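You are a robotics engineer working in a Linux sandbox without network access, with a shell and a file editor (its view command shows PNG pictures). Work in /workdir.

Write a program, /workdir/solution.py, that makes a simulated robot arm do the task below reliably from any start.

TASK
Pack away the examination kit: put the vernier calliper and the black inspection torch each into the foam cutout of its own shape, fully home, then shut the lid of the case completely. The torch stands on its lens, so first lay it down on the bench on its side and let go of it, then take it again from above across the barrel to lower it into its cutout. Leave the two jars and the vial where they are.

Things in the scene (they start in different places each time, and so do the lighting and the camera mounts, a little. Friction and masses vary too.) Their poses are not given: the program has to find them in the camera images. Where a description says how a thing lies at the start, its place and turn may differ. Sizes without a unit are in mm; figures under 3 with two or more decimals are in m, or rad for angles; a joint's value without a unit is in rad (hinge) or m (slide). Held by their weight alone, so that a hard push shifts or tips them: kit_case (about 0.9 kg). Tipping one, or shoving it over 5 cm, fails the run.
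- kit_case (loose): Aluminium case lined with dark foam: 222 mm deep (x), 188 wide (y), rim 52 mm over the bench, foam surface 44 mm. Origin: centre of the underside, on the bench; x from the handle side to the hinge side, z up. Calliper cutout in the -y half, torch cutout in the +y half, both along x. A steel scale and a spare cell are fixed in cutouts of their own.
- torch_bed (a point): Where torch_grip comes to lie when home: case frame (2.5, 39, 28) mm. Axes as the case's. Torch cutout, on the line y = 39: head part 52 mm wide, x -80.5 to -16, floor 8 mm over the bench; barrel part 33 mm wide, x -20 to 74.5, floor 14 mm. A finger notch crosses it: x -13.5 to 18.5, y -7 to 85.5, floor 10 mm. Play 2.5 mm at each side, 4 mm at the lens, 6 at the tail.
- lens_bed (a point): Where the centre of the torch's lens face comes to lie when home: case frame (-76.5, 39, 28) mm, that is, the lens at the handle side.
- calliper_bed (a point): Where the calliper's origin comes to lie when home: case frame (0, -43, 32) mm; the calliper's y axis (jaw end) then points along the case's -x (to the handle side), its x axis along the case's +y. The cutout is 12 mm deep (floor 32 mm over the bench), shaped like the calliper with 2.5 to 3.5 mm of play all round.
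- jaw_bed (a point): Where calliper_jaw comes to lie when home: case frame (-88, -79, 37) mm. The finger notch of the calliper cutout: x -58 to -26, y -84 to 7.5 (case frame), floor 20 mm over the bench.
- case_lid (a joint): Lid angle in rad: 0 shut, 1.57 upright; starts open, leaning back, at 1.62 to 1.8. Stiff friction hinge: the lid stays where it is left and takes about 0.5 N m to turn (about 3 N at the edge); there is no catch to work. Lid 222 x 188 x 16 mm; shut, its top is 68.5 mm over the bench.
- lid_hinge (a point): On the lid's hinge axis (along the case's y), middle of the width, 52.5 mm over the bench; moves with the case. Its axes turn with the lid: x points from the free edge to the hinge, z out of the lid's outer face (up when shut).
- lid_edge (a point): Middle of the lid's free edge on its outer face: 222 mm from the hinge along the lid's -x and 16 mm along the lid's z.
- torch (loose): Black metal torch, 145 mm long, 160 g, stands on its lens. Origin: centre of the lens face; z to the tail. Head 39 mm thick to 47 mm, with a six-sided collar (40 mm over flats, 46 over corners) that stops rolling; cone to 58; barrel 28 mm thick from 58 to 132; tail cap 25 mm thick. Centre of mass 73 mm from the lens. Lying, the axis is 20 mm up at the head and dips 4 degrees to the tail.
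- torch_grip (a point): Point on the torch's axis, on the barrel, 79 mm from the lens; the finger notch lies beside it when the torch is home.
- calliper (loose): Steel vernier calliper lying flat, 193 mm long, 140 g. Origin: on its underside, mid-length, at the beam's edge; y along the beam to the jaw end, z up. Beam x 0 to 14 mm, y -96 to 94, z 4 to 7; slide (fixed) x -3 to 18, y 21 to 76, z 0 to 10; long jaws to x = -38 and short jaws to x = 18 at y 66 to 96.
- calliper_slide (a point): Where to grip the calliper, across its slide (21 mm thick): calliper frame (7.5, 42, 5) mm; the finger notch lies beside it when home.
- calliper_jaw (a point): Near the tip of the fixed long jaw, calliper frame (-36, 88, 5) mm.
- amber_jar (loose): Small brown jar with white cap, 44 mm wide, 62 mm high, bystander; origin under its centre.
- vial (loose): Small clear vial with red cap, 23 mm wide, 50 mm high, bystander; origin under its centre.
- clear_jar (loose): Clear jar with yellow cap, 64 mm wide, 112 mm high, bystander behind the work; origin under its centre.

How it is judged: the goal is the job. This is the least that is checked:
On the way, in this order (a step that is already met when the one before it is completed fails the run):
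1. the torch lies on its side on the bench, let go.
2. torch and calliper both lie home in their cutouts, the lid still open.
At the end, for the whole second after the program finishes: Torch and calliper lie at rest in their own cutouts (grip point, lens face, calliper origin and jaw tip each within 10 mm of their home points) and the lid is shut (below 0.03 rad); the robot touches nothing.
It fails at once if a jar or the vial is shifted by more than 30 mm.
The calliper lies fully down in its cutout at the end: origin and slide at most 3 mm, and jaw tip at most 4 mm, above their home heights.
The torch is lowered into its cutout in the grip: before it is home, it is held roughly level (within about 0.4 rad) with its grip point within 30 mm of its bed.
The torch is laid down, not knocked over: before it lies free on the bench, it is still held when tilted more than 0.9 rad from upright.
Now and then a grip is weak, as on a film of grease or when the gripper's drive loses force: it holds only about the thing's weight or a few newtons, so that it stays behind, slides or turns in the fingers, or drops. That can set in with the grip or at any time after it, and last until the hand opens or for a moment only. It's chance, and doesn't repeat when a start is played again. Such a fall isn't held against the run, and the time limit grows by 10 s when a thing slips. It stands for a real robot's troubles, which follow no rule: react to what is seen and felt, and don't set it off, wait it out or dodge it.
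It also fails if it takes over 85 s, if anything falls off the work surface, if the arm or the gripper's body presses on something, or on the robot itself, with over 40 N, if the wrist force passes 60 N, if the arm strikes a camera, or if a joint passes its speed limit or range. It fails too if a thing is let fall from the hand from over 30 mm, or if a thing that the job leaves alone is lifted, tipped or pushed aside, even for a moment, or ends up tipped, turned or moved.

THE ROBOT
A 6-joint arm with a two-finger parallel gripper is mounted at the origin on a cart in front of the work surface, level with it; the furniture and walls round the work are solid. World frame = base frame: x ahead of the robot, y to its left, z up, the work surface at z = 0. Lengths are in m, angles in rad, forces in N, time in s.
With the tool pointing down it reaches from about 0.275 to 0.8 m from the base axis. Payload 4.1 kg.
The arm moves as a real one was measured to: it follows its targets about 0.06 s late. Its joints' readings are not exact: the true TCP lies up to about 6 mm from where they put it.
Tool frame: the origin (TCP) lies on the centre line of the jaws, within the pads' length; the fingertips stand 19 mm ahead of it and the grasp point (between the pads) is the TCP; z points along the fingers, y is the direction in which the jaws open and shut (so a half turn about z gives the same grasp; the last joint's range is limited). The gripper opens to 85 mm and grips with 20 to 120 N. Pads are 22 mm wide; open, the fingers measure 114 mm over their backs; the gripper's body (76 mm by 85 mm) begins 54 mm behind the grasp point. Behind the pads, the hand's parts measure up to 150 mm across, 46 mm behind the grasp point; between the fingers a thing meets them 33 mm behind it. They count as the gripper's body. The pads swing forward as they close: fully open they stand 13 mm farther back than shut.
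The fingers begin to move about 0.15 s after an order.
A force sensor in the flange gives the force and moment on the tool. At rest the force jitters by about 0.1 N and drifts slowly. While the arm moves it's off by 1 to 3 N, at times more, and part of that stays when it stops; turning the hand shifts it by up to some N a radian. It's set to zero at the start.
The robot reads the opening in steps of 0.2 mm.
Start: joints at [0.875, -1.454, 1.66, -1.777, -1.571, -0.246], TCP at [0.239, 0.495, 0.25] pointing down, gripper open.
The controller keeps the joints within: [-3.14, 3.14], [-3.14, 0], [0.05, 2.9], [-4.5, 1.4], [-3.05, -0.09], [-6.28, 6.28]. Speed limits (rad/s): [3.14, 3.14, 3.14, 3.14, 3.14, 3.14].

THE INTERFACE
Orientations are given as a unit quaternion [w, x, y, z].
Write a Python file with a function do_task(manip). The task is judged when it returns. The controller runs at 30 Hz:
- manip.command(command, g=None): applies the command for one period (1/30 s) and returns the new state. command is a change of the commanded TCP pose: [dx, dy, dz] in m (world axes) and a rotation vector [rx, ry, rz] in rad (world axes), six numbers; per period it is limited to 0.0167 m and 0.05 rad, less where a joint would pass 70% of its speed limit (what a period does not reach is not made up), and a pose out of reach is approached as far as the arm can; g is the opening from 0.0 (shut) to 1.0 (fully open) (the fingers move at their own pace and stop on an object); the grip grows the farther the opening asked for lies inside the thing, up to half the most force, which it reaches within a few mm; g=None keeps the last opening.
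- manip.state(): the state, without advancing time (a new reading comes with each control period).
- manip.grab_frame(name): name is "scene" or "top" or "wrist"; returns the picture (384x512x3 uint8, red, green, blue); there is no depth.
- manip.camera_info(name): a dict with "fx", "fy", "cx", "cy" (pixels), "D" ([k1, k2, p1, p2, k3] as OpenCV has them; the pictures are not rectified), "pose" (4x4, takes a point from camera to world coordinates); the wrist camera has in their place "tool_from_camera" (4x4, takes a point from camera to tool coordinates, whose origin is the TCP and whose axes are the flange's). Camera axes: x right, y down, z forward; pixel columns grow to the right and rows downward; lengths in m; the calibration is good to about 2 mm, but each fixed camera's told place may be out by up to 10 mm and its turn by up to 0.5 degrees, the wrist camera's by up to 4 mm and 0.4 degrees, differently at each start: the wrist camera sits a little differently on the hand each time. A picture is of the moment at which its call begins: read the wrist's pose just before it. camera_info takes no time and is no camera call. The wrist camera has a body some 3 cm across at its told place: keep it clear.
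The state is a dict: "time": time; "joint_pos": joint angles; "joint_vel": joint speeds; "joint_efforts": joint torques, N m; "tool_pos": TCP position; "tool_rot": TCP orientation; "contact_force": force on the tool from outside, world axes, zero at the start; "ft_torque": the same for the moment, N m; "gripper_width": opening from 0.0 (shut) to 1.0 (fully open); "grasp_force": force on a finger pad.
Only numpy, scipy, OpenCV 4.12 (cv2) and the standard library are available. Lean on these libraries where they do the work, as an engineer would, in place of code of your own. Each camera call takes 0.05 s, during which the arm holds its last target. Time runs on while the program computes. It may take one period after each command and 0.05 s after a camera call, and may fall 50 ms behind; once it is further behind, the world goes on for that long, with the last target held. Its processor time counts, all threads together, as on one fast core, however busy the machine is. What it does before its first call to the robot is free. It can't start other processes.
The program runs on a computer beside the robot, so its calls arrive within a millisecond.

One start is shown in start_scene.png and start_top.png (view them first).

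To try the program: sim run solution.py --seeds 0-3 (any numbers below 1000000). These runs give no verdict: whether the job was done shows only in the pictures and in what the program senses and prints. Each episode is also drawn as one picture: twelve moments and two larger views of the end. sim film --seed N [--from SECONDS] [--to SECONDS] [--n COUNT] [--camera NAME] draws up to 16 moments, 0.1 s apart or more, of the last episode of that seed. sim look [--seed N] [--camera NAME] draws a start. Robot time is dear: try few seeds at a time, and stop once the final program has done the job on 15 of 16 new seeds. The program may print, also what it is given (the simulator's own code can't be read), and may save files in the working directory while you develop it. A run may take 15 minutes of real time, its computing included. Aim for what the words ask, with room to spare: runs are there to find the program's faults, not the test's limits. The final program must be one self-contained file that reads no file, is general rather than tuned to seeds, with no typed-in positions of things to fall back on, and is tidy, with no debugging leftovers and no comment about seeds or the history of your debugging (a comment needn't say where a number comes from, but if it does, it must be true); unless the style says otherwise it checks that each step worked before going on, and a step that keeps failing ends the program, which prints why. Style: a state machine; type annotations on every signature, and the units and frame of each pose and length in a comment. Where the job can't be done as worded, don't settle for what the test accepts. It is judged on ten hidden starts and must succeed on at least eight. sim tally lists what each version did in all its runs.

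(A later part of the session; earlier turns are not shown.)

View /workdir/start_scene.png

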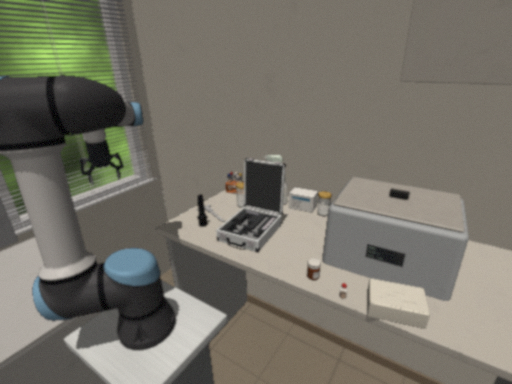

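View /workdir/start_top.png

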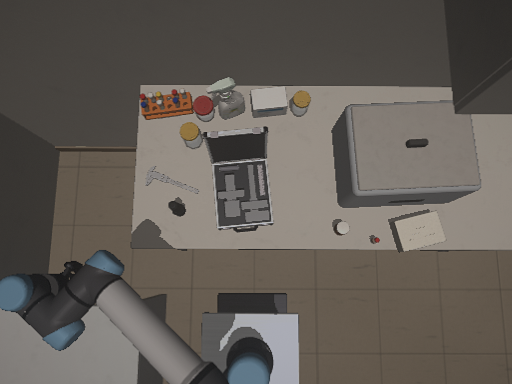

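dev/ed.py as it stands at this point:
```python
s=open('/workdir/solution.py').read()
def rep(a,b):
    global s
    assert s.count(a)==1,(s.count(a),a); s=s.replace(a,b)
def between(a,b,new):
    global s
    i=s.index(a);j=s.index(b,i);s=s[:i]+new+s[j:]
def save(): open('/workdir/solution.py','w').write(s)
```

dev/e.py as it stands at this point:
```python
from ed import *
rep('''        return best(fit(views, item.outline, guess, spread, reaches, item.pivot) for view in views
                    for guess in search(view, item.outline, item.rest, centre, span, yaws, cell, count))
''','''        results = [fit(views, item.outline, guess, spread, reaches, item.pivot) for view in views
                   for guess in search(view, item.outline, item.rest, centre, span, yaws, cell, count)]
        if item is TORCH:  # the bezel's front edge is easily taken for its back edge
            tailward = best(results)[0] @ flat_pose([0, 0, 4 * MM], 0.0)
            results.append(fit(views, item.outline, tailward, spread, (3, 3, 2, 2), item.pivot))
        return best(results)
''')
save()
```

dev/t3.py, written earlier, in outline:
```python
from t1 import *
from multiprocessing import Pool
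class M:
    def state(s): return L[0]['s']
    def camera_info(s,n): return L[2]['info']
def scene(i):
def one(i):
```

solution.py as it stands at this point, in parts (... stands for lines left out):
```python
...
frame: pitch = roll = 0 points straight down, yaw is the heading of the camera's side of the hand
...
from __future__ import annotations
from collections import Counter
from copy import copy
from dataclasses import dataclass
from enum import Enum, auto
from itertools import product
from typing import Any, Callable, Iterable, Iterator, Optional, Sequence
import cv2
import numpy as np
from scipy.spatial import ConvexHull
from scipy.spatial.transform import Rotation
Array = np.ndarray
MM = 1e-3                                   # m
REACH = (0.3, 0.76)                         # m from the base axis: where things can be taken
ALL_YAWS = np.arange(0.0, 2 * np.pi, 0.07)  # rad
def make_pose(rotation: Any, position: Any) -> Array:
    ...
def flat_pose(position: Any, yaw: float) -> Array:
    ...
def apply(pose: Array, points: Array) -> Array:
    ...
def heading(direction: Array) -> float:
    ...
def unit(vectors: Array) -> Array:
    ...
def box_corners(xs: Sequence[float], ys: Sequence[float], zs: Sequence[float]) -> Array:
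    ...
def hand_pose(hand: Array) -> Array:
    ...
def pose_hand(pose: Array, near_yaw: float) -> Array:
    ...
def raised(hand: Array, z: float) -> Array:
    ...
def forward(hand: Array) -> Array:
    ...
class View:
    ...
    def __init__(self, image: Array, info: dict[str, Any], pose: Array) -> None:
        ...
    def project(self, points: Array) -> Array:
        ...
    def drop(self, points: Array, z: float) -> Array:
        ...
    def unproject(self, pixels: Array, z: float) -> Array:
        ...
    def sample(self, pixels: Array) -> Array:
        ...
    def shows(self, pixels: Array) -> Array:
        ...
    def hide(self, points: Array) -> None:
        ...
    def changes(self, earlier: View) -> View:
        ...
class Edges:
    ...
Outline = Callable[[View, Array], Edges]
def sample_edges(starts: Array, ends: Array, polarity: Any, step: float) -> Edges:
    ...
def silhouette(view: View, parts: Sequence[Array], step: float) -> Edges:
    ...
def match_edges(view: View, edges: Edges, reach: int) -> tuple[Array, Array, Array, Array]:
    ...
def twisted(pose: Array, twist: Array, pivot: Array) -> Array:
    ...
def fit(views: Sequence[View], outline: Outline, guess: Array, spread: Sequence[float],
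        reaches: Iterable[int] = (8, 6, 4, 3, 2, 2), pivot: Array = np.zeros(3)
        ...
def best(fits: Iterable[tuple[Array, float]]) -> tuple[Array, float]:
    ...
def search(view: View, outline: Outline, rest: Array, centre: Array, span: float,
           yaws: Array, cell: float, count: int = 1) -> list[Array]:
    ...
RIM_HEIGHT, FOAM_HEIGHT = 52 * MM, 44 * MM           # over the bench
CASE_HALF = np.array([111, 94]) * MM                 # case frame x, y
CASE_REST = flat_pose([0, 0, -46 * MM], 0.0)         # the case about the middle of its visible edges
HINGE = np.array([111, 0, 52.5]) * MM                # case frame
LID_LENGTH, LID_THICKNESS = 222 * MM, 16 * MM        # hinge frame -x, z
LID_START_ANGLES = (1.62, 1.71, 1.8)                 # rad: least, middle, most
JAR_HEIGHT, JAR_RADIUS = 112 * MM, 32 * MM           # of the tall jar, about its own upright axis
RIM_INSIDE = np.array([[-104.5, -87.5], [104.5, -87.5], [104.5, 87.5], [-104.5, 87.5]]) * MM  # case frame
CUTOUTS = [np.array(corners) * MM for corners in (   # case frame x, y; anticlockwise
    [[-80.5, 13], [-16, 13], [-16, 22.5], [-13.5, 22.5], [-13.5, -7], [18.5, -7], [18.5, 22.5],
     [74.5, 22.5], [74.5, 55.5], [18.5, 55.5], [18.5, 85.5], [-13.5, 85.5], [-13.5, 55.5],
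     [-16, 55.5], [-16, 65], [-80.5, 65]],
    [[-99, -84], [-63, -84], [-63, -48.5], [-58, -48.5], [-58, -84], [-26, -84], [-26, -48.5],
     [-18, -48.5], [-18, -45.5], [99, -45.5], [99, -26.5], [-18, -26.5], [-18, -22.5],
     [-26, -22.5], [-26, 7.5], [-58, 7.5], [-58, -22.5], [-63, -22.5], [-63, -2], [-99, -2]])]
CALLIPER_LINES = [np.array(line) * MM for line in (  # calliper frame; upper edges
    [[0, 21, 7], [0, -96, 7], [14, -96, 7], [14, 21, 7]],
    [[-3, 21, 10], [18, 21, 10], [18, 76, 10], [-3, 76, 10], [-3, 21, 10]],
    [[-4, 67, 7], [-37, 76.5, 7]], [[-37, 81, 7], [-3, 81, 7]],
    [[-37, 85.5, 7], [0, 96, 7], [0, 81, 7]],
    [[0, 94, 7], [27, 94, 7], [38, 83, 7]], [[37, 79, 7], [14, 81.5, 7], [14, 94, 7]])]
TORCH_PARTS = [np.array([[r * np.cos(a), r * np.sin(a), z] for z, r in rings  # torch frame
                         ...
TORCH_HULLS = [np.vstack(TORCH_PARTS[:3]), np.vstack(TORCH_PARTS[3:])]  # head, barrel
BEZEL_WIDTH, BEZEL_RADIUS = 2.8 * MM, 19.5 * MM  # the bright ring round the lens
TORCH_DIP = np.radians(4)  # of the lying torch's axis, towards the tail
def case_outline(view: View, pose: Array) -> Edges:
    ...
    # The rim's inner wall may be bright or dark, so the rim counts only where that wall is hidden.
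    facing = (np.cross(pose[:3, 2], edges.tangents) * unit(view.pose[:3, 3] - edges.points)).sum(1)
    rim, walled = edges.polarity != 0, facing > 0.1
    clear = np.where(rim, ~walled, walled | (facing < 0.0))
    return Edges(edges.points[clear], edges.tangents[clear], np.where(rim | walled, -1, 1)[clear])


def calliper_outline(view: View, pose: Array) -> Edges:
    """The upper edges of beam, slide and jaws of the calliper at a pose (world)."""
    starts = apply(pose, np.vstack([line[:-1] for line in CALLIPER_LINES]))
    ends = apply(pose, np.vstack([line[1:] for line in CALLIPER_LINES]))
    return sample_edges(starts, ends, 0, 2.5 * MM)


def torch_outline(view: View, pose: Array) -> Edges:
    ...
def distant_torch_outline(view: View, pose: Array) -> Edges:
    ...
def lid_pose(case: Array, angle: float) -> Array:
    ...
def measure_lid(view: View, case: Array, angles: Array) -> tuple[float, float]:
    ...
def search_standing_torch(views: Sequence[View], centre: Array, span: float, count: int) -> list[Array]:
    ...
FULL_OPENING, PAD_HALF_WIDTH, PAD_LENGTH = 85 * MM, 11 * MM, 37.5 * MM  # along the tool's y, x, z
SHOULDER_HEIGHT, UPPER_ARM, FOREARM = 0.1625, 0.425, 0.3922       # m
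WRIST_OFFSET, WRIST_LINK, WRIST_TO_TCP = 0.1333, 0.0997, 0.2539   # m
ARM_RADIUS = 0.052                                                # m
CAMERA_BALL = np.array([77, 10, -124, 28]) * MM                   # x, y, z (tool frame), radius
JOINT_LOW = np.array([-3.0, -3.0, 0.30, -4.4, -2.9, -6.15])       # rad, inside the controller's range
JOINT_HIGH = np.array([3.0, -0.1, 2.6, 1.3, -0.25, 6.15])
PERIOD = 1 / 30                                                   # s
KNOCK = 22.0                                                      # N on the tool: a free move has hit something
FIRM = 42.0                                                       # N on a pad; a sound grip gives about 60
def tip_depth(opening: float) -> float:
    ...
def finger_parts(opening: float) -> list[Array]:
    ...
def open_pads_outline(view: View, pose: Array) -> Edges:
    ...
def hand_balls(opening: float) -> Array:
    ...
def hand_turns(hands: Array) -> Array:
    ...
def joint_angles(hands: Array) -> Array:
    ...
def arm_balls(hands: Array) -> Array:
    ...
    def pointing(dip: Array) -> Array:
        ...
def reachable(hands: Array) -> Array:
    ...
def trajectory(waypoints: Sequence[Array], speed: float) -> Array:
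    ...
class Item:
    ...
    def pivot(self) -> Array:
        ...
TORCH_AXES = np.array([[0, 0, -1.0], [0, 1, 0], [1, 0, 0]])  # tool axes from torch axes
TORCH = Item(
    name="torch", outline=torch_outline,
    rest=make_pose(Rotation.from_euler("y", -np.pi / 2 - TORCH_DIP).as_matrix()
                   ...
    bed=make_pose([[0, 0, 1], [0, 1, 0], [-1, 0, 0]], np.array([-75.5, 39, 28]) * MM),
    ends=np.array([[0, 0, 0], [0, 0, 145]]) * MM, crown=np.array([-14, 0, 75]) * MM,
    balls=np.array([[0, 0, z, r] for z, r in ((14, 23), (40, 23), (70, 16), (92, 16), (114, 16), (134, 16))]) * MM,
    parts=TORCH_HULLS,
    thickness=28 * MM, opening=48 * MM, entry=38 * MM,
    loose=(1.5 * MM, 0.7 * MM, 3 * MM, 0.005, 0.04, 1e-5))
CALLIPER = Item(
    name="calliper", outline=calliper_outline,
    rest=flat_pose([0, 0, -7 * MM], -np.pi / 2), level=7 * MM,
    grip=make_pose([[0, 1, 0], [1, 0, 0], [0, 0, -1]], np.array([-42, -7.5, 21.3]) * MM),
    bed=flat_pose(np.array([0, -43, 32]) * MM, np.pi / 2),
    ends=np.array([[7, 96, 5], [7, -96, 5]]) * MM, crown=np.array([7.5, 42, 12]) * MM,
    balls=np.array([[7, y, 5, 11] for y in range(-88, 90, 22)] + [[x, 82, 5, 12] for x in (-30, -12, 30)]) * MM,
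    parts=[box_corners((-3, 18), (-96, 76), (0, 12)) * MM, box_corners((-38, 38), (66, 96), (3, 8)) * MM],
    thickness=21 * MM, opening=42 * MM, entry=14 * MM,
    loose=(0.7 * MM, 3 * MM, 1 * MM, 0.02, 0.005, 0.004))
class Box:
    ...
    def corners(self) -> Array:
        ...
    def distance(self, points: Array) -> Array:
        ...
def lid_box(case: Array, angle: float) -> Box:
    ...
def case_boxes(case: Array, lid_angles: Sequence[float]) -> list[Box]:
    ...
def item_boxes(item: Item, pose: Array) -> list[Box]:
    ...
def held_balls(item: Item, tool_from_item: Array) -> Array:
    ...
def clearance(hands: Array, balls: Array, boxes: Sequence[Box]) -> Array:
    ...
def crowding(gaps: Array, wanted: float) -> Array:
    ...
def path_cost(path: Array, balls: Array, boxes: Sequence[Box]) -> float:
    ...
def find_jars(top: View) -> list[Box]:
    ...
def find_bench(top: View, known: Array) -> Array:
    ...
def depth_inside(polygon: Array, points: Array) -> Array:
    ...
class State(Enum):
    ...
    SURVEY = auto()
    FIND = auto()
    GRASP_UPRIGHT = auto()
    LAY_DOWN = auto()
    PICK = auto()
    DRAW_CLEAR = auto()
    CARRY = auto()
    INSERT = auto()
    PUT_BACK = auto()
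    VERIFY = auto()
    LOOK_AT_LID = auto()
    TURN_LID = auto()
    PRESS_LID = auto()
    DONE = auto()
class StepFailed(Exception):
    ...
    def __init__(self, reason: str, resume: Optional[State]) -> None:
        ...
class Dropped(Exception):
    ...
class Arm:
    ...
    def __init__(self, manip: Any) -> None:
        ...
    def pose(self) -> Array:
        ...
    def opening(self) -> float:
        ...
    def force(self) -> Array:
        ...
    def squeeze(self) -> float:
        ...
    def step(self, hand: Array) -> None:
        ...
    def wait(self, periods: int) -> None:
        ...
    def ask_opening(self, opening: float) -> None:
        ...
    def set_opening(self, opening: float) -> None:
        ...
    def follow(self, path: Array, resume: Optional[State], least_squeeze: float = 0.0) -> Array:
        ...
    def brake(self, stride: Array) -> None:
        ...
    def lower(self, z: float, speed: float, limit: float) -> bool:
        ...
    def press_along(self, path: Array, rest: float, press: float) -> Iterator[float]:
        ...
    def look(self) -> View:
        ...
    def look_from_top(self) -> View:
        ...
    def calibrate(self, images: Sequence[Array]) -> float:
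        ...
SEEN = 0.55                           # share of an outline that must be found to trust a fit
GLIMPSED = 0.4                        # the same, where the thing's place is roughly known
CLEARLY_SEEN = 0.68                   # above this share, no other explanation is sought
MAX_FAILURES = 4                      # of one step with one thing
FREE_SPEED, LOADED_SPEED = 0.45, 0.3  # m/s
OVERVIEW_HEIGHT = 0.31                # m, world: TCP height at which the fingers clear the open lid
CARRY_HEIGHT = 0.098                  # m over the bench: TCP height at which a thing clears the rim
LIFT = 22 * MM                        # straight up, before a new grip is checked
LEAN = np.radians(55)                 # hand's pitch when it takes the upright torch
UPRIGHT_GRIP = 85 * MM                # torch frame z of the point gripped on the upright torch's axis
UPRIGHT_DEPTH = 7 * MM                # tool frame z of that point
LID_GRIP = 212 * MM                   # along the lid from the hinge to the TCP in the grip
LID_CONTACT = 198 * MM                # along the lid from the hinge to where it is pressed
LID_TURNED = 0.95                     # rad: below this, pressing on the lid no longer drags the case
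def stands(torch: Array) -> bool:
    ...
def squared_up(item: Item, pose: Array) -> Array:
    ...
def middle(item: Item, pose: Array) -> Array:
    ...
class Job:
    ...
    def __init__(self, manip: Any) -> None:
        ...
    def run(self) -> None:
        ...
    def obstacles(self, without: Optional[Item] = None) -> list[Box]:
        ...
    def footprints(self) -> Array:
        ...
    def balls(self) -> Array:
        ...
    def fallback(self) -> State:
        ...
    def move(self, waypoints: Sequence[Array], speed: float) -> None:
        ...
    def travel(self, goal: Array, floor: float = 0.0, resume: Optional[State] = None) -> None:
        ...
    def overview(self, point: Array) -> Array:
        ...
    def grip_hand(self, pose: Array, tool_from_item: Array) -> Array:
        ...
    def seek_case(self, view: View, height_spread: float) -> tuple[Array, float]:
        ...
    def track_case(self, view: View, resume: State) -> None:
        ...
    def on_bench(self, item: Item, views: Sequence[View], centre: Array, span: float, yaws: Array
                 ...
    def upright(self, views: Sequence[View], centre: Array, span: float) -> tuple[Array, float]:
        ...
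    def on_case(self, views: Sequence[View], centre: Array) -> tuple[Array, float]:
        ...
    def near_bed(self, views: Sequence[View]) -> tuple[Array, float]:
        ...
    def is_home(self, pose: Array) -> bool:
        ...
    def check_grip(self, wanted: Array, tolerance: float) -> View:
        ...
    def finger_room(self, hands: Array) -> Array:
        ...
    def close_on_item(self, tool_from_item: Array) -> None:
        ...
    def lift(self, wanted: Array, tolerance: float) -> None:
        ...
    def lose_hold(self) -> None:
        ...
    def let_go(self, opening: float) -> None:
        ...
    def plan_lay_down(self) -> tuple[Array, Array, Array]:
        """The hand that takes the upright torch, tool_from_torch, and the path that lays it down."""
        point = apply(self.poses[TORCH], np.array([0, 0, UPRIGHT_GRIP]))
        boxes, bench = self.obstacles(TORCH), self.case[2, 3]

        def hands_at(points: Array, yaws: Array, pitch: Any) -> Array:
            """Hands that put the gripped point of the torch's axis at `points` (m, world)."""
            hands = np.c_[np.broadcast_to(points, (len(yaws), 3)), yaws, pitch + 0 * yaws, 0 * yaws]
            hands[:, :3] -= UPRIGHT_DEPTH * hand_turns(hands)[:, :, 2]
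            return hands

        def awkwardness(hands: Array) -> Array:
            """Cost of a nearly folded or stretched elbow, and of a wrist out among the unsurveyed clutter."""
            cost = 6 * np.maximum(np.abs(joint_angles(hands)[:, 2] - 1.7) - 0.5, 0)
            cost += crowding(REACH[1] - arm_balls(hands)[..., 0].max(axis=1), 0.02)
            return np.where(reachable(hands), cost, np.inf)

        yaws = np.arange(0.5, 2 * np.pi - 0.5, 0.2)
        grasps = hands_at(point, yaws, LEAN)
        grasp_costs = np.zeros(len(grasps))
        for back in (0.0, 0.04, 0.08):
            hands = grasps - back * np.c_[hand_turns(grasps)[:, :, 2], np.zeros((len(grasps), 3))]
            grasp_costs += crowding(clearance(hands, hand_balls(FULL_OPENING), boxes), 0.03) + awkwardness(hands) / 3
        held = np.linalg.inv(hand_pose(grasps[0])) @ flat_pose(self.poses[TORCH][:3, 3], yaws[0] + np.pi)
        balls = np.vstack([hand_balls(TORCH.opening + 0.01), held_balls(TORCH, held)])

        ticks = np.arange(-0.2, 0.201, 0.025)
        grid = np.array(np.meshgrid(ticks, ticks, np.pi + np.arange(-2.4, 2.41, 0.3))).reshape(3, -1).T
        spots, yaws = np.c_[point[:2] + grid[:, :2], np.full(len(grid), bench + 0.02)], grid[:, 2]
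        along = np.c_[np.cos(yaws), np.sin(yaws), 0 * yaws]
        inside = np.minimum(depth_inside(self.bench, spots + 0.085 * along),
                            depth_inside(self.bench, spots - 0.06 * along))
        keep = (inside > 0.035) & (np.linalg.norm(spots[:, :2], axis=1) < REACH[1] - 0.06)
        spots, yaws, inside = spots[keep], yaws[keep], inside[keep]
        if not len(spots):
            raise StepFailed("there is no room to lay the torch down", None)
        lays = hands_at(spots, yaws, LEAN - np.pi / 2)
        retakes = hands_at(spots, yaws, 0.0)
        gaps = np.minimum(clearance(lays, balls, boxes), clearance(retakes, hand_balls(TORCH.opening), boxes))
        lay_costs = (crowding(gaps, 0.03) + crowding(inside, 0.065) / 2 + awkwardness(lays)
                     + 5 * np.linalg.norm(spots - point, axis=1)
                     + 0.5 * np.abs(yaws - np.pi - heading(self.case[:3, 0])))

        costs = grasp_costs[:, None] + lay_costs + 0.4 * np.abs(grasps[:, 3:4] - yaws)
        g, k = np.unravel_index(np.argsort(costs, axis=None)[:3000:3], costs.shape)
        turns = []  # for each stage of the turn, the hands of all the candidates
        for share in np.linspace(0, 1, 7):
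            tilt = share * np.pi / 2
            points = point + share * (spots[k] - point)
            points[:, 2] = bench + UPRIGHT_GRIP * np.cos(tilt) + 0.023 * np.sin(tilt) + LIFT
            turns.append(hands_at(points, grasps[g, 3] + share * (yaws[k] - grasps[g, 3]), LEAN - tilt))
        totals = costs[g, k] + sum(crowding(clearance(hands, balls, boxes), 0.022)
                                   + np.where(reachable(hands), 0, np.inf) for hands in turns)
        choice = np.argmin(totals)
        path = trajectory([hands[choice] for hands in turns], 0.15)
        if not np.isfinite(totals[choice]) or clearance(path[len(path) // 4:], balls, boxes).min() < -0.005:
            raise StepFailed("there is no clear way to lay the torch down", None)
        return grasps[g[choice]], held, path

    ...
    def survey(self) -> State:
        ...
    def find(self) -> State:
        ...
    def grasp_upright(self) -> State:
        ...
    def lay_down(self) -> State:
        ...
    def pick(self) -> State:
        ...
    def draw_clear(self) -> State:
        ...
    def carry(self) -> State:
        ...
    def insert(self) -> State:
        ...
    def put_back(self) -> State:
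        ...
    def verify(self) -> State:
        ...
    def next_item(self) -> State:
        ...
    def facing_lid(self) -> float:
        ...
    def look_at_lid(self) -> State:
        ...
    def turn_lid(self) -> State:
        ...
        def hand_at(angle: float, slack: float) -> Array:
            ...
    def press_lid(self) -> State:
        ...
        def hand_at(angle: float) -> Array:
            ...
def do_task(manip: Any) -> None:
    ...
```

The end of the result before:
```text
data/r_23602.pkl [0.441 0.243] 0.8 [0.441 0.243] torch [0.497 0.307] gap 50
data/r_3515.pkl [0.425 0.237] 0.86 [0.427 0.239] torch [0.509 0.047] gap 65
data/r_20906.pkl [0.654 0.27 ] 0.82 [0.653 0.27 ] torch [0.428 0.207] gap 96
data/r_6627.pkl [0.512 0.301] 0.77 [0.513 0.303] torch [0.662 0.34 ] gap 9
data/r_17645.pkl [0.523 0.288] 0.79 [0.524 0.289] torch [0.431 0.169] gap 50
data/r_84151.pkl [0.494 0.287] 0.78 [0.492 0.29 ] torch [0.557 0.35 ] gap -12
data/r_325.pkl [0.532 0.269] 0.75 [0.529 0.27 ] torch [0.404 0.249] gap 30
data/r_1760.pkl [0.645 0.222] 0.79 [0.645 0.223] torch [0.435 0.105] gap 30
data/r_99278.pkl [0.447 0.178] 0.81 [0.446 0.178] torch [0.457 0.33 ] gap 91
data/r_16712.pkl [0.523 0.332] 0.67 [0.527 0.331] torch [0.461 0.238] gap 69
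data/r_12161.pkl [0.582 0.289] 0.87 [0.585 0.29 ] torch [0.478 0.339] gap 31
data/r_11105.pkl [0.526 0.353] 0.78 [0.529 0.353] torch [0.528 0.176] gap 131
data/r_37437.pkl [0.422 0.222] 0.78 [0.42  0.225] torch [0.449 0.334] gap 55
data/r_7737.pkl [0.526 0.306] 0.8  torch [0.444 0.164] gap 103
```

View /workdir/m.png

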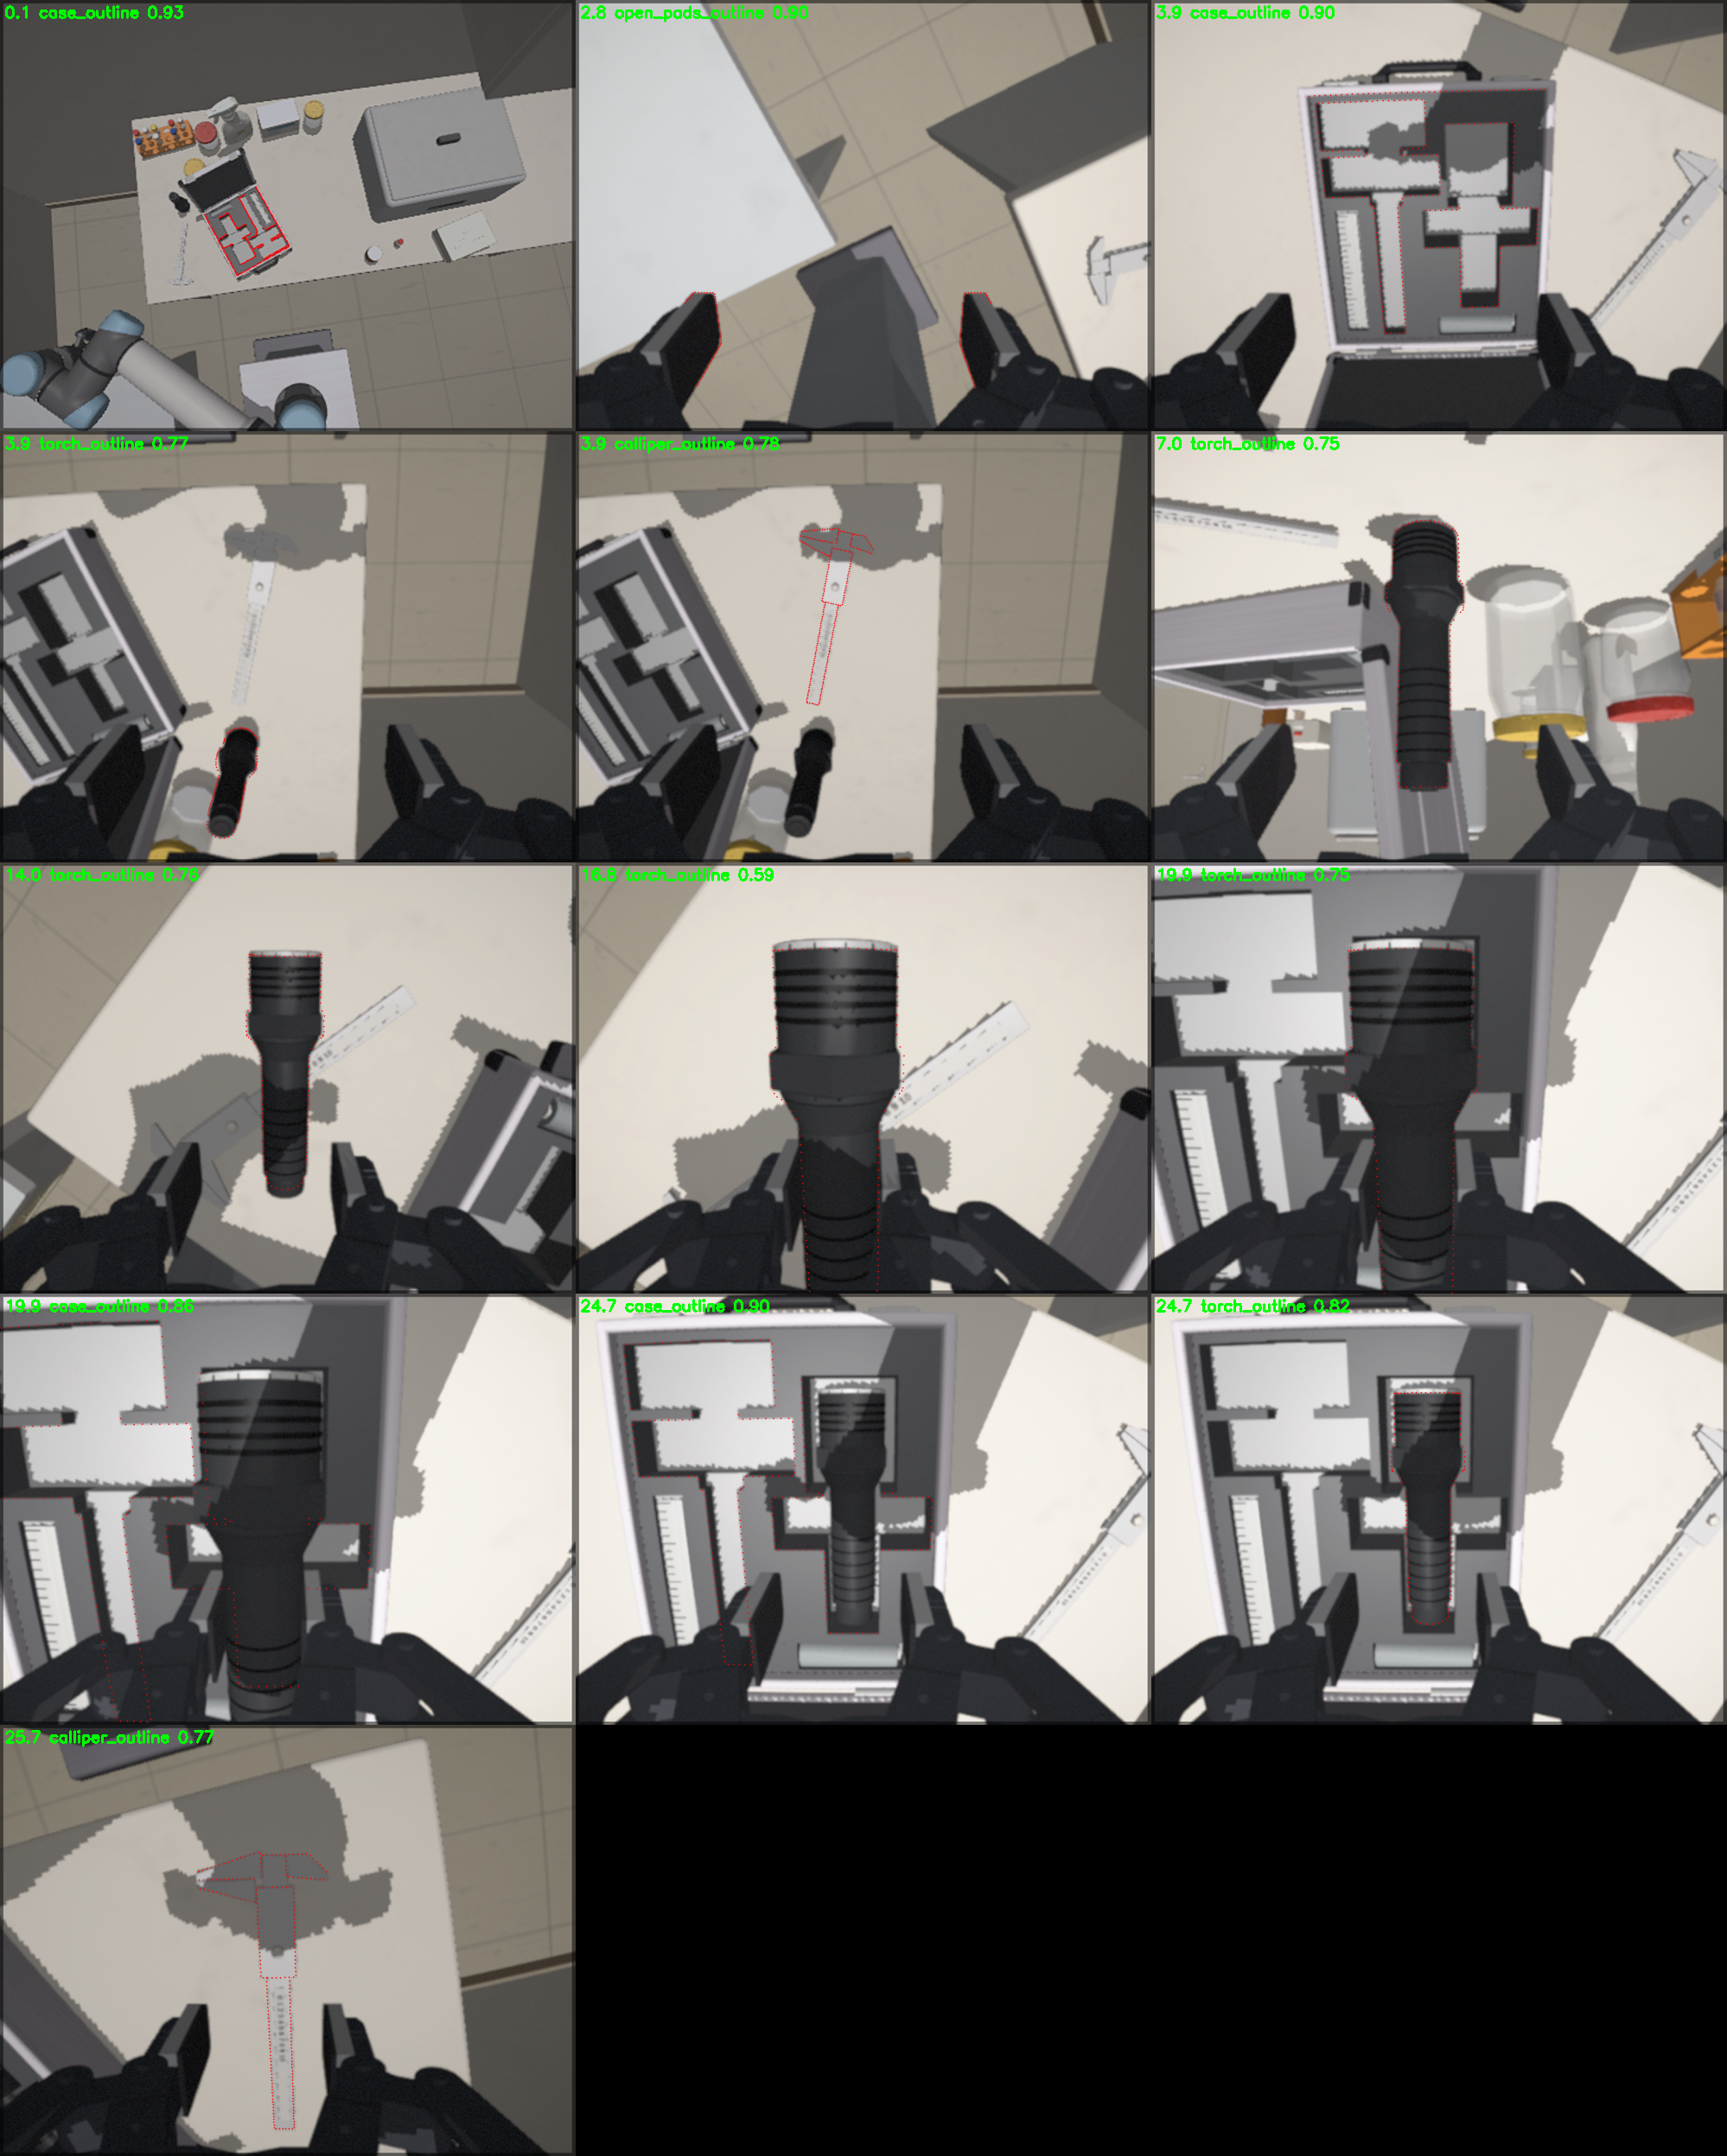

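```bash
cd /workdir && cat > dev/e.py <<'E'
from ed import *
between("        ticks = np.arange(-0.2, 0.201, 0.025)\n","        costs = grasp_costs[:, None]",'''        walls, calliper = case_boxes(self.case, self.lid) + self.jars, item_boxes(CALLIPER, self.poses[CALLIPER])

        def place_costs(places: Array) -> Array:
            """Cost of laying the torch at each place: [x, y] of its gripped point (m, world), hand's yaw (rad)."""
            spots, yaws = np.c_[places[:, :2], np.full(len(places), bench + 0.02)], places[:, 2]
            along = np.c_[np.cos(yaws), np.sin(yaws), 0 * yaws]
            axis = spots[:, None] + (UPRIGHT_GRIP - TORCH.balls[:, 2:3]) * along[:, None]
            inside = np.minimum(depth_inside(self.bench, spots + 0.085 * along),
                                depth_inside(self.bench, spots - 0.06 * along))
            beside = np.min([box.distance(axis * [1, 1, 0]) - TORCH.balls[:, 3] for box in boxes], axis=(0, 2))
            fits = (inside > 0.03) & (beside > 8 * MM) & (np.linalg.norm(spots, axis=1) < REACH[1] - 0.06)
            costs = np.full(len(places), np.inf)
            if fits.any():
                spots, yaws = spots[fits], yaws[fits]
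                lays, retakes = hands_at(spots, yaws, LEAN - np.pi / 2), hands_at(spots, yaws, 0.0)
                costs[fits] = (crowding(inside[fits], 0.065) / 2 + awkwardness(lays)
                               + 5 * np.linalg.norm(spots - point, axis=1)
                               + 0.5 * np.abs(yaws - np.pi - heading(self.case[:3, 0])))
                for things, wanted in ((walls, 0.03), (calliper, 0.02)):
                    gaps = clearance(lays, balls, things), clearance(retakes, hand_balls(TORCH.opening), things)
                    costs[fits] += crowding(np.minimum(*gaps), wanted)
            return costs

        ticks = np.arange(-0.2, 0.201, 0.025)
        coarse = box_corners(point[0] + ticks, point[1] + ticks, np.pi + np.arange(-2.7, 2.71, 0.3))
        fine = (coarse[np.argsort(place_costs(coarse))[:120], None]
                + box_corners((-0.008, 0, 0.008), (-0.008, 0, 0.008), (-0.1, 0, 0.1)))
        fine_costs = place_costs(fine.reshape(-1, 3)).reshape(len(fine), -1)
        places, lay_costs = fine[np.arange(len(fine)), fine_costs.argmin(axis=1)], fine_costs.min(axis=1)
        if np.isinf(lay_costs).all():
            raise StepFailed("there is no room to lay the torch down", None)
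        spots, yaws = np.c_[places[:, :2], np.zeros(len(places))], places[:, 2]

''')
rep("np.argsort(costs, axis=None)[:3000:3]","np.argsort(costs, axis=None)[:1000]")
save()
E
python3 dev/e.py; cat > dev/a18.py <<'E'
from t3 import *
def f(i):
    J,top=scene(i)
    if i==55: J.poses[CALLIPER]=max([l for l in pickle.load(open('data/r_84151.pkl','rb'))[0] if l['name']=='calliper_outline' and l['t']<5],key=lambda l:l['s'])['pose']
    try:
        t=time.process_time();g,held,path=J.plan_lay_down();t=time.process_time()-t
    except StepFailed as e: return '%d %s'%(i,e),np.zeros((390,440,3),'u1')
    lay=raised(path[-1],path[-1][2]-.025);end=hand_pose(lay)@held;b=apply(end,TORCH.balls[:,:3])
    cal=item_boxes(CALLIPER,J.poses[CALLIPER]);W=case_boxes(J.case,J.lid)+J.jars
    tg=min((x.distance(b*[1,1,0])-TORCH.balls[:,3]).min() for x in cal);B=np.vstack([hand_balls(.052),held_balls(TORCH,held)])
    s='%2d t%.2f yaw %.1f>%.1f dur %.1f torch-cal %.0f hand-cal %.0f walls %.0f grasp %.0f edge %.0f'%(i,t,g[3],lay[3],len(path)/30,tg*1e3,1e3*clearance(lay[None],hand_balls(.052),cal)[0],1e3*clearance(np.vstack([path,lay]),B,W).min(),1e3*clearance(g[None],hand_balls(.085),W+cal)[0],1e3*depth_inside(J.bench,b).min())
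    top.free[:]=1
    d=draw(top,[(calliper_outline,J.poses[CALLIPER]),(distant_torch_outline,end)],2).copy()
    cv2.polylines(d,[(2*top.project(np.c_[J.bench,0*J.bench[:,0]])).astype(int)],True,(255,0,0))
    return s,cv2.putText(d[140:530,180:620].copy(),str(i),(5,20),0,.7,(0,255,0),2)
with Pool(4) as p: R=p.map(f,range(60))
print('\n'.join(r[0] for r in R));o=[R[i][1] for i in (55,38,42,52,17,11,25,53,14,54,29,6)]
cv2.imwrite('m.png',np.vstack([np.hstack(o[j*4:j*4+4]) for j in range(3)]))
E
OMP_NUM_THREADS=1 python3 dev/a18.py
```

View /workdir/m.png

```text
 0 t0.74 yaw 3.1>3.1 dur 1.5 torch-cal 19 hand-cal 23 walls 41 grasp 65 edge 65
 1 t0.77 yaw 2.9>3.4 dur 1.5 torch-cal 67 hand-cal 49 walls 36 grasp 65 edge 78
 2 t0.75 yaw 2.7>2.6 dur 1.4 torch-cal 24 hand-cal 25 walls 36 grasp 69 edge 78
 3 t0.75 yaw 2.9>3.0 dur 1.5 torch-cal 27 hand-cal 83 walls 46 grasp 64 edge 71
 4 t0.72 yaw 3.1>3.1 dur 1.6 torch-cal 36 hand-cal 82 walls 32 grasp 59 edge 77
 5 t0.71 yaw 2.7>3.0 dur 1.4 torch-cal 77 hand-cal 100 walls 70 grasp 70 edge 77
 6 t0.66 yaw 1.5>1.5 dur 1.4 torch-cal 44 hand-cal 25 walls 31 grasp 73 edge 62
 7 t0.70 yaw 2.3>2.7 dur 1.5 torch-cal 54 hand-cal 51 walls 31 grasp 72 edge 78
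 8 t0.80 yaw 2.5>2.9 dur 1.5 torch-cal 19 hand-cal 55 walls 30 grasp 65 edge 105
 9 t0.81 yaw 2.3>3.1 dur 1.6 torch-cal 76 hand-cal 75 walls 46 grasp 85 edge 81
10 t0.77 yaw 2.7>3.1 dur 1.5 torch-cal 38 hand-cal 48 walls 33 grasp 65 edge 99
11 t0.78 yaw 1.9>2.6 dur 1.5 torch-cal 55 hand-cal 35 walls 34 grasp 61 edge 100
12 t0.79 yaw 2.3>2.9 dur 1.5 torch-cal 27 hand-cal 53 walls 37 grasp 75 edge 82
13 t0.78 yaw 3.1>3.3 dur 1.6 torch-cal 26 hand-cal 24 walls 35 grasp 57 edge 127
14 t0.70 yaw 4.5>5.2 dur 1.5 torch-cal 21 hand-cal 33 walls 26 grasp 49 edge 79
15 t0.68 yaw 1.9>0.4 dur 1.9 torch-cal 45 hand-cal 35 walls 32 grasp 72 edge 71
16 t0.63 yaw 2.5>2.7 dur 1.4 torch-cal 48 hand-cal 40 walls 56 grasp 73 edge 87
17 t0.58 yaw 2.7>2.9 dur 1.5 torch-cal 27 hand-cal 27 walls 30 grasp 61 edge 101
18 t0.75 yaw 2.3>2.8 dur 1.5 torch-cal 33 hand-cal 23 walls 31 grasp 62 edge 79
19 t0.65 yaw 2.5>3.5 dur 1.6 torch-cal 24 hand-cal 23 walls 32 grasp 59 edge 78
20 t0.71 yaw 1.7>1.7 dur 1.4 torch-cal 45 hand-cal 22 walls 32 grasp 85 edge 74
21 t0.74 yaw 2.7>2.7 dur 1.4 torch-cal 69 hand-cal 68 walls 52 grasp 70 edge 74
22 t0.87 yaw 2.3>3.2 dur 1.6 torch-cal 98 hand-cal 67 walls 46 grasp 84 edge 81
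23 t0.71 yaw 4.5>3.7 dur 1.5 torch-cal 25 hand-cal 32 walls 45 grasp 43 edge 69
24 t0.76 yaw 2.9>2.8 dur 1.5 torch-cal 35 hand-cal 35 walls 43 grasp 64 edge 113
25 t0.74 yaw 4.1>4.0 dur 1.5 torch-cal 49 hand-cal 32 walls 32 grasp 61 edge 77
26 t0.64 yaw 4.7>4.0 dur 1.5 torch-cal 35 hand-cal 39 walls 30 grasp 45 edge 79
27 t0.61 yaw 4.9>4.4 dur 1.5 torch-cal 45 hand-cal 23 walls 29 grasp 46 edge 68
28 t0.55 yaw 2.7>3.1 dur 1.5 torch-cal 21 hand-cal 69 walls 53 grasp 67 edge 85
29 t0.55 yaw 4.3>4.3 dur 1.5 torch-cal 24 hand-cal 29 walls 29 grasp 59 edge 78
30 t0.56 yaw 3.1>3.0 dur 1.6 torch-cal 39 hand-cal 55 walls 34 grasp 66 edge 100
31 t0.60 yaw 4.7>4.1 dur 1.5 torch-cal 20 hand-cal 21 walls 39 grasp 61 edge 73
32 t0.69 yaw 3.1>3.4 dur 1.6 torch-cal 23 hand-cal 78 walls 32 grasp 48 edge 86
33 t0.68 yaw 4.7>3.7 dur 1.6 torch-cal 20 hand-cal 56 walls 41 grasp 34 edge 92
34 t0.73 yaw 2.1>2.1 dur 1.4 torch-cal 26 hand-cal 23 walls 55 grasp 68 edge 76
35 t0.78 yaw 4.7>3.9 dur 1.6 torch-cal 65 hand-cal 38 walls 38 grasp 42 edge 74
36 t0.78 yaw 2.1>2.0 dur 1.4 torch-cal 39 hand-cal 22 walls 31 grasp 69 edge 73
37 t0.81 yaw 2.7>2.9 dur 1.5 torch-cal 24 hand-cal 64 walls 35 grasp 63 edge 124
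38 t0.68 yaw 2.9>5.7 dur 2.6 torch-cal 9 hand-cal 22 walls 16 grasp 63 edge 130
39 t0.68 yaw 1.9>1.7 dur 1.4 torch-cal 21 hand-cal 28 walls 59 grasp 85 edge 69
40 t0.69 yaw 1.9>1.9 dur 1.4 torch-cal 26 hand-cal 25 walls 30 grasp 74 edge 77
41 t0.63 yaw 2.9>4.0 dur 1.7 torch-cal 16 hand-cal 21 walls 31 grasp 64 edge 52
42 t0.71 yaw 1.9>5.9 dur 3.5 torch-cal 19 hand-cal 22 walls 10 grasp 70 edge 168
43 t0.78 yaw 2.1>2.6 dur 1.5 torch-cal 40 hand-cal 44 walls 53 grasp 87 edge 79
44 t0.71 yaw 2.9>3.3 dur 1.6 torch-cal 21 hand-cal 57 walls 36 grasp 57 edge 67
45 t0.74 yaw 2.9>3.0 dur 1.5 torch-cal 31 hand-cal 71 walls 64 grasp 64 edge 66
46 t0.73 yaw 3.1>3.0 dur 1.5 torch-cal 21 hand-cal 37 walls 54 grasp 64 edge 79
47 t0.76 yaw 2.5>2.9 dur 1.5 torch-cal 43 hand-cal 56 walls 89 grasp 89 edge 73
48 t0.81 yaw 2.7>3.1 dur 1.5 torch-cal 28 hand-cal 86 walls 68 grasp 68 edge 80
49 t0.75 yaw 2.7>3.3 dur 1.5 torch-cal 29 hand-cal 80 walls 31 grasp 54 edge 81
50 t0.78 yaw 2.1>2.1 dur 1.4 torch-cal 52 hand-cal 50 walls 42 grasp 81 edge 76
51 t0.79 yaw 4.3>4.3 dur 1.5 torch-cal 18 hand-cal 27 walls 30 grasp 65 edge 91
52 t0.64 yaw 4.7>5.2 dur 1.5 torch-cal 31 hand-cal 28 walls 34 grasp 62 edge 76
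53 t0.70 yaw 2.9>3.1 dur 1.6 torch-cal 59 hand-cal 35 walls 27 grasp 33 edge 62
54 t0.70 yaw 1.9>1.3 dur 1.5 torch-cal 17 hand-cal 21 walls 29 grasp 35 edge 80
55 t0.46 yaw 2.1>0.3 dur 2.0 torch-cal 14 hand-cal 18 walls 9 grasp 25 edge 64
56 t0.77 yaw 2.1>2.3 dur 1.4 torch-cal 22 hand-cal 60 walls 73 grasp 73 edge 74
57 t0.66 yaw 2.9>3.2 dur 1.5 torch-cal 39 hand-cal 31 walls 41 grasp 63 edge 71
58 t0.87 yaw 2.7>2.9 dur 1.4 torch-cal 20 hand-cal 84 walls 35 grasp 66 edge 112
59 t0.83 yaw 2.3>2.8 dur 1.5 torch-cal 81 hand-cal 54 walls 35 grasp 87 edge 78
```

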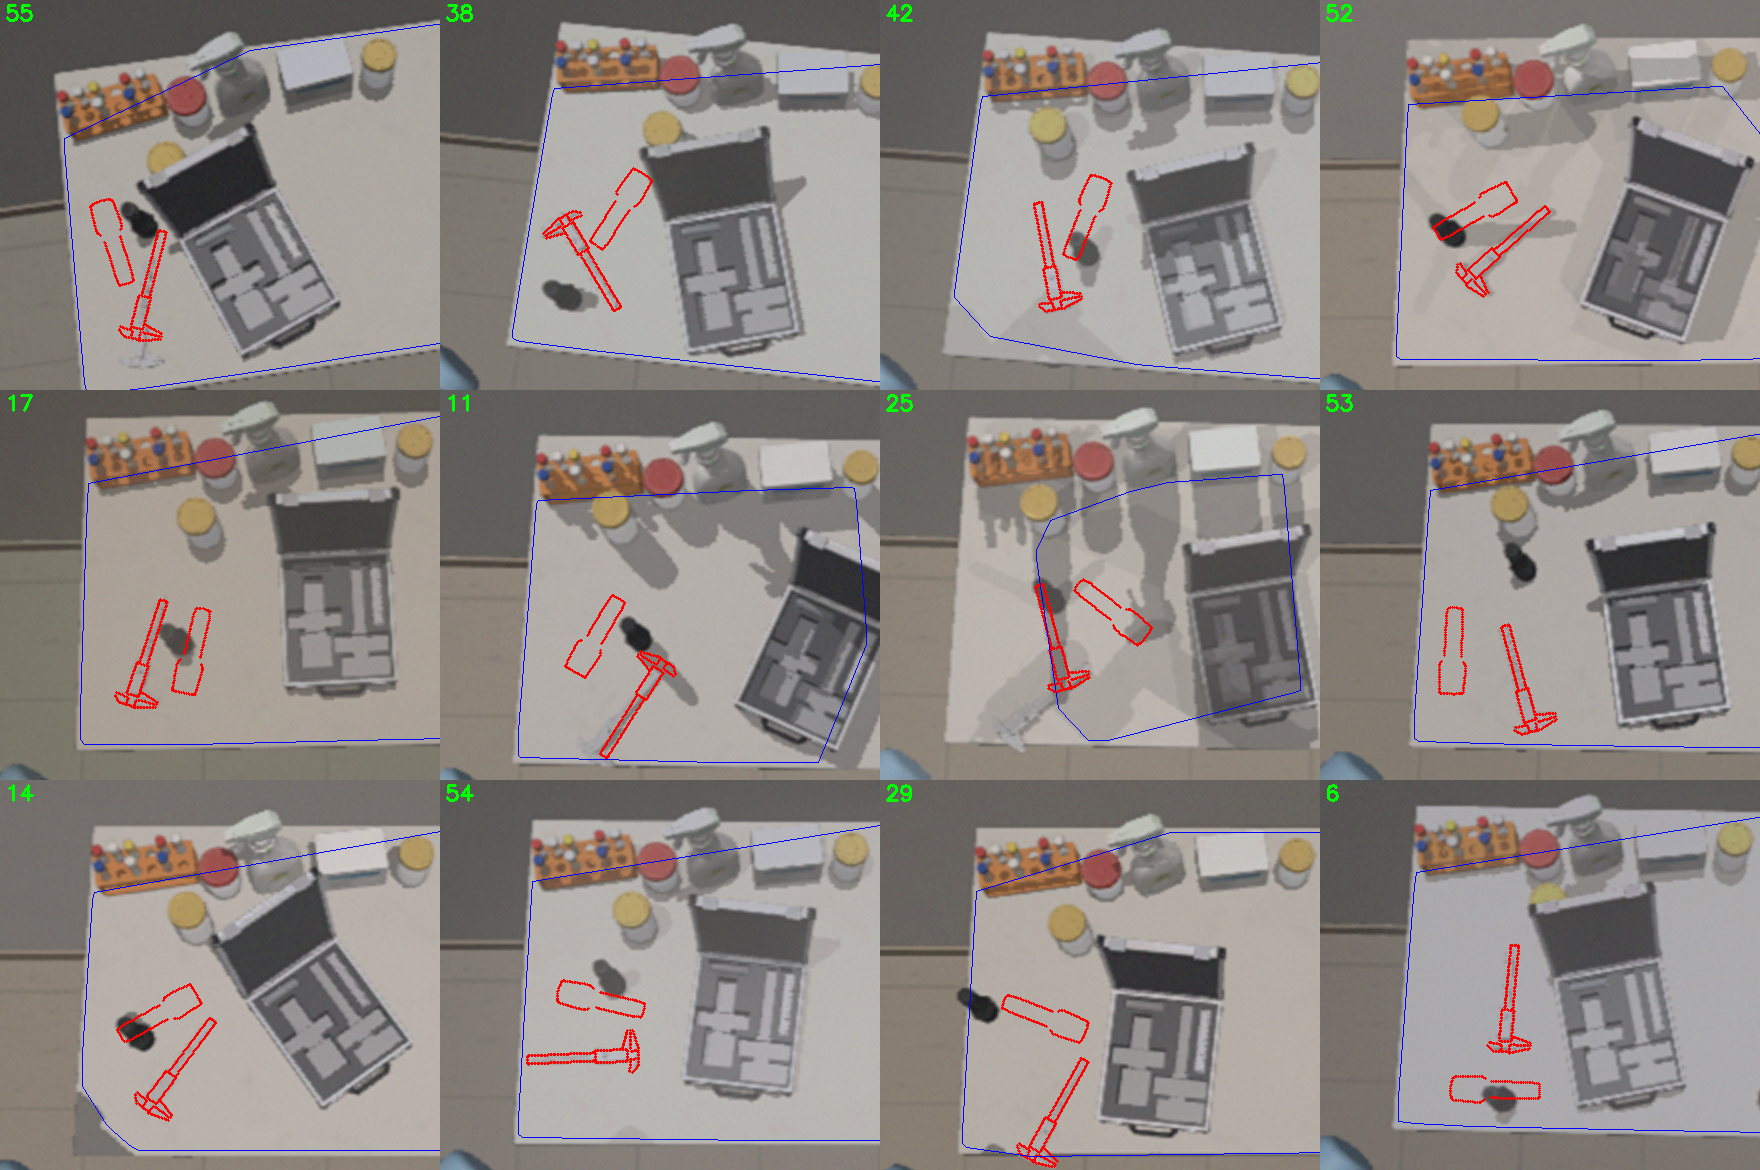

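```bash
cd /workdir && cat > dev/a19.py <<'E'
from t3 import *
import inspect,textwrap
src=textwrap.dedent(inspect.getsource(Job.plan_lay_down)).replace("    choice = np.argmin(totals)\n","""    choice = np.argmin(totals)
    print('grasp',np.c_[grasps[:,3],grasp_costs].round(1).T.tolist())
    print('lay',np.c_[places,lay_costs][np.argsort(lay_costs)[:60:4]].round(2))
    for c in np.argsort(totals)[:200:16]: print(grasps[g[c],3].round(1),places[k[c]].round(2),grasp_costs[g[c]].round(1),lay_costs[k[c]].round(1),totals[c].round(1),[int(1e3*clearance(h[c:c+1],balls,boxes)[0]) for h in turns])
""")
exec(src,S.__dict__);Job.plan_lay_down=S.plan_lay_down
for i in (42,38):
    J,top=scene(i);print(J.poses[TORCH][:2,3]);J.plan_lay_down()
E
OMP_NUM_THREADS=1 python3 dev/a19.py
```

```text
[0.5488 0.1936]
grasp [[0.5, 0.7, 0.9, 1.1, 1.3, 1.5, 1.7, 1.9, 2.1, 2.3, 2.5, 2.7, 2.9, 3.1, 3.3, 3.5, 3.7, 3.9, 4.1, 4.3, 4.5, 4.7, 4.9, 5.1, 5.3, 5.5, 5.7], [inf, 30.3, 2.3, 1.3, 0.5, 0.0, 0.0, 0.0, 0.0, 0.0, 0.0, 0.4, 0.9, 1.4, 1.8, inf, inf, 3.6, 13.4, 56.1, 133.2, 268.2, 336.6, 906.1, 945.2, 638.1, 417.4]]
lay [[ 0.6   0.2   5.94  1.69]
 [ 0.55  0.34  3.34  2.37]
 [ 0.58  0.2   0.34  3.69]
 [ 0.59  0.2   0.34  4.53]
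 [ 0.57  0.36  3.14  7.16]
 [ 0.54  0.33  0.34  8.55]
 [ 0.48  0.14  3.84 10.34]
 [ 0.42  0.17  4.54 11.27]
 [ 0.57  0.33  0.34 14.55]
 [ 0.42  0.19  4.54 17.34]
 [ 0.62  0.2   0.74 18.47]
 [ 0.58  0.18  5.94 19.14]
 [ 0.51  0.34  3.64 20.67]
 [ 0.63  0.18  5.34 24.18]
 [ 0.49  0.15  0.34 27.26]]
1.9 [0.6  0.2  5.94] 0.0 1.7 3.8 [39, 31, 32, 26, 19, 19, 32]
1.5 [0.62 0.2  5.84] 0.0 2.1 4.7 [39, 28, 34, 22, 22, 17, 31]
1.7 [0.58 0.2  5.94] 0.0 2.2 5.8 [39, 29, 27, 27, 23, 15, 29]
2.5 [0.6  0.2  5.94] 0.0 1.7 7.7 [39, 35, 25, 31, 11, 25, 32]
2.3 [0.59 0.2  0.34] 0.0 4.5 8.5 [39, 26, 17, 15, 17, 20, 23]
1.7 [0.54 0.18 0.34] 0.0 9.3 9.8 [39, 29, 23, 23, 23, 26, 30]
1.7 [0.62 0.2  5.64] 0.0 4.3 10.7 [39, 29, 35, 22, 24, 11, 27]
2.3 [0.56 0.34 3.24] 0.0 2.1 11.8 [39, 12, 10, 18, 29, 29, 34]
3.9 [0.57 0.34 3.24] 3.6 2.4 12.2 [31, 28, 17, 13, 15, 28, 33]
2.3 [0.48 0.14 3.84] 0.0 10.3 12.8 [39, 23, 17, 24, 43, 34, 16]
2.1 [0.48 0.14 3.84] 0.0 10.3 13.4 [39, 24, 16, 22, 40, 33, 16]
1.3 [0.62 0.2  5.64] 0.5 4.3 13.8 [39, 27, 29, 22, 29, 8, 27]
3.9 [0.57 0.34 3.34] 3.6 4.2 14.2 [31, 28, 17, 13, 14, 26, 33]
[0.472  0.3243]
grasp [[0.5, 0.7, 0.9, 1.1, 1.3, 1.5, 1.7, 1.9, 2.1, 2.3, 2.5, 2.7, 2.9, 3.1, 3.3, 3.5, 3.7, 3.9, 4.1, 4.3, 4.5, 4.7, 4.9, 5.1, 5.3, 5.5, 5.7], [inf, 3.4, 2.9, 2.2, 1.4, 0.6, 0.0, 0.0, 0.0, 0.0, 0.0, 0.0, 0.3, 0.9, 1.4, 1.9, inf, inf, 1.9, 1.5, 0.8, 0.0, 0.4, 121.4, 728.3, 824.0, 372.5]]
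lay [[ 0.61  0.25  5.74  9.01]
 [ 0.58  0.26  0.34 15.83]
 [ 0.44  0.32  4.44 20.39]
 [ 0.62  0.23  5.54 24.55]
 [ 0.47  0.33  0.54 27.66]
 [ 0.56  0.23  0.34 32.5 ]
 [ 0.56  0.23  0.64 36.8 ]
 [ 0.59  0.23  0.44 45.63]
 [ 0.64  0.26  4.14 48.75]
 [ 0.63  0.26  4.14 57.44]
 [ 0.62  0.27  3.84 65.4 ]
 [ 0.65  0.23  0.54 68.57]
 [ 0.49  0.19  3.54 74.56]
 [ 0.59  0.23  0.64 80.25]
 [ 0.62  0.26  3.84 84.21]]
2.9 [0.61 0.25 5.74] 0.3 9.0 16.5 [30, 19, 10, 23, 32, 17, 24]
2.1 [0.43 0.29 4.54] 0.0 18.1 19.1 [30, 47, 55, 53, 46, 35, 22]
1.9 [0.61 0.25 5.74] 0.0 9.0 19.9 [30, 28, 15, 13, 37, 10, 24]
2.1 [0.43 0.28 4.64] 0.0 19.4 20.4 [30, 46, 52, 49, 43, 33, 22]
2.3 [0.43 0.28 1.44] 0.0 20.5 20.9 [30, 47, 62, 67, 65, 45, 23]
4.3 [0.43 0.29 4.54] 1.5 18.1 21.3 [30, 23, 18, 16, 23, 26, 22]
1.1 [0.43 0.29 4.54] 2.2 18.1 21.7 [30, 47, 65, 65, 54, 39, 22]
3.5 [0.61 0.27 0.44] 1.9 15.4 22.2 [30, 26, 29, 27, 16, 16, 16]
4.1 [0.58 0.26 0.34] 1.9 15.8 22.6 [30, 21, 26, 31, 21, 12, 23]
4.3 [0.43 0.28 1.44] 1.5 20.5 23.2 [30, 29, 42, 61, 66, 46, 23]
0.9 [0.59 0.26 0.34] 2.9 13.2 24.1 [30, 21, 13, 13, 15, 20, 20]
1.7 [0.62 0.25 5.64] 0.0 11.7 25.6 [30, 28, 17, 13, 40, 8, 18]
1.9 [0.49 0.33 3.84] 0.0 26.2 27.0 [30, 49, 63, 66, 59, 43, 23]
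```

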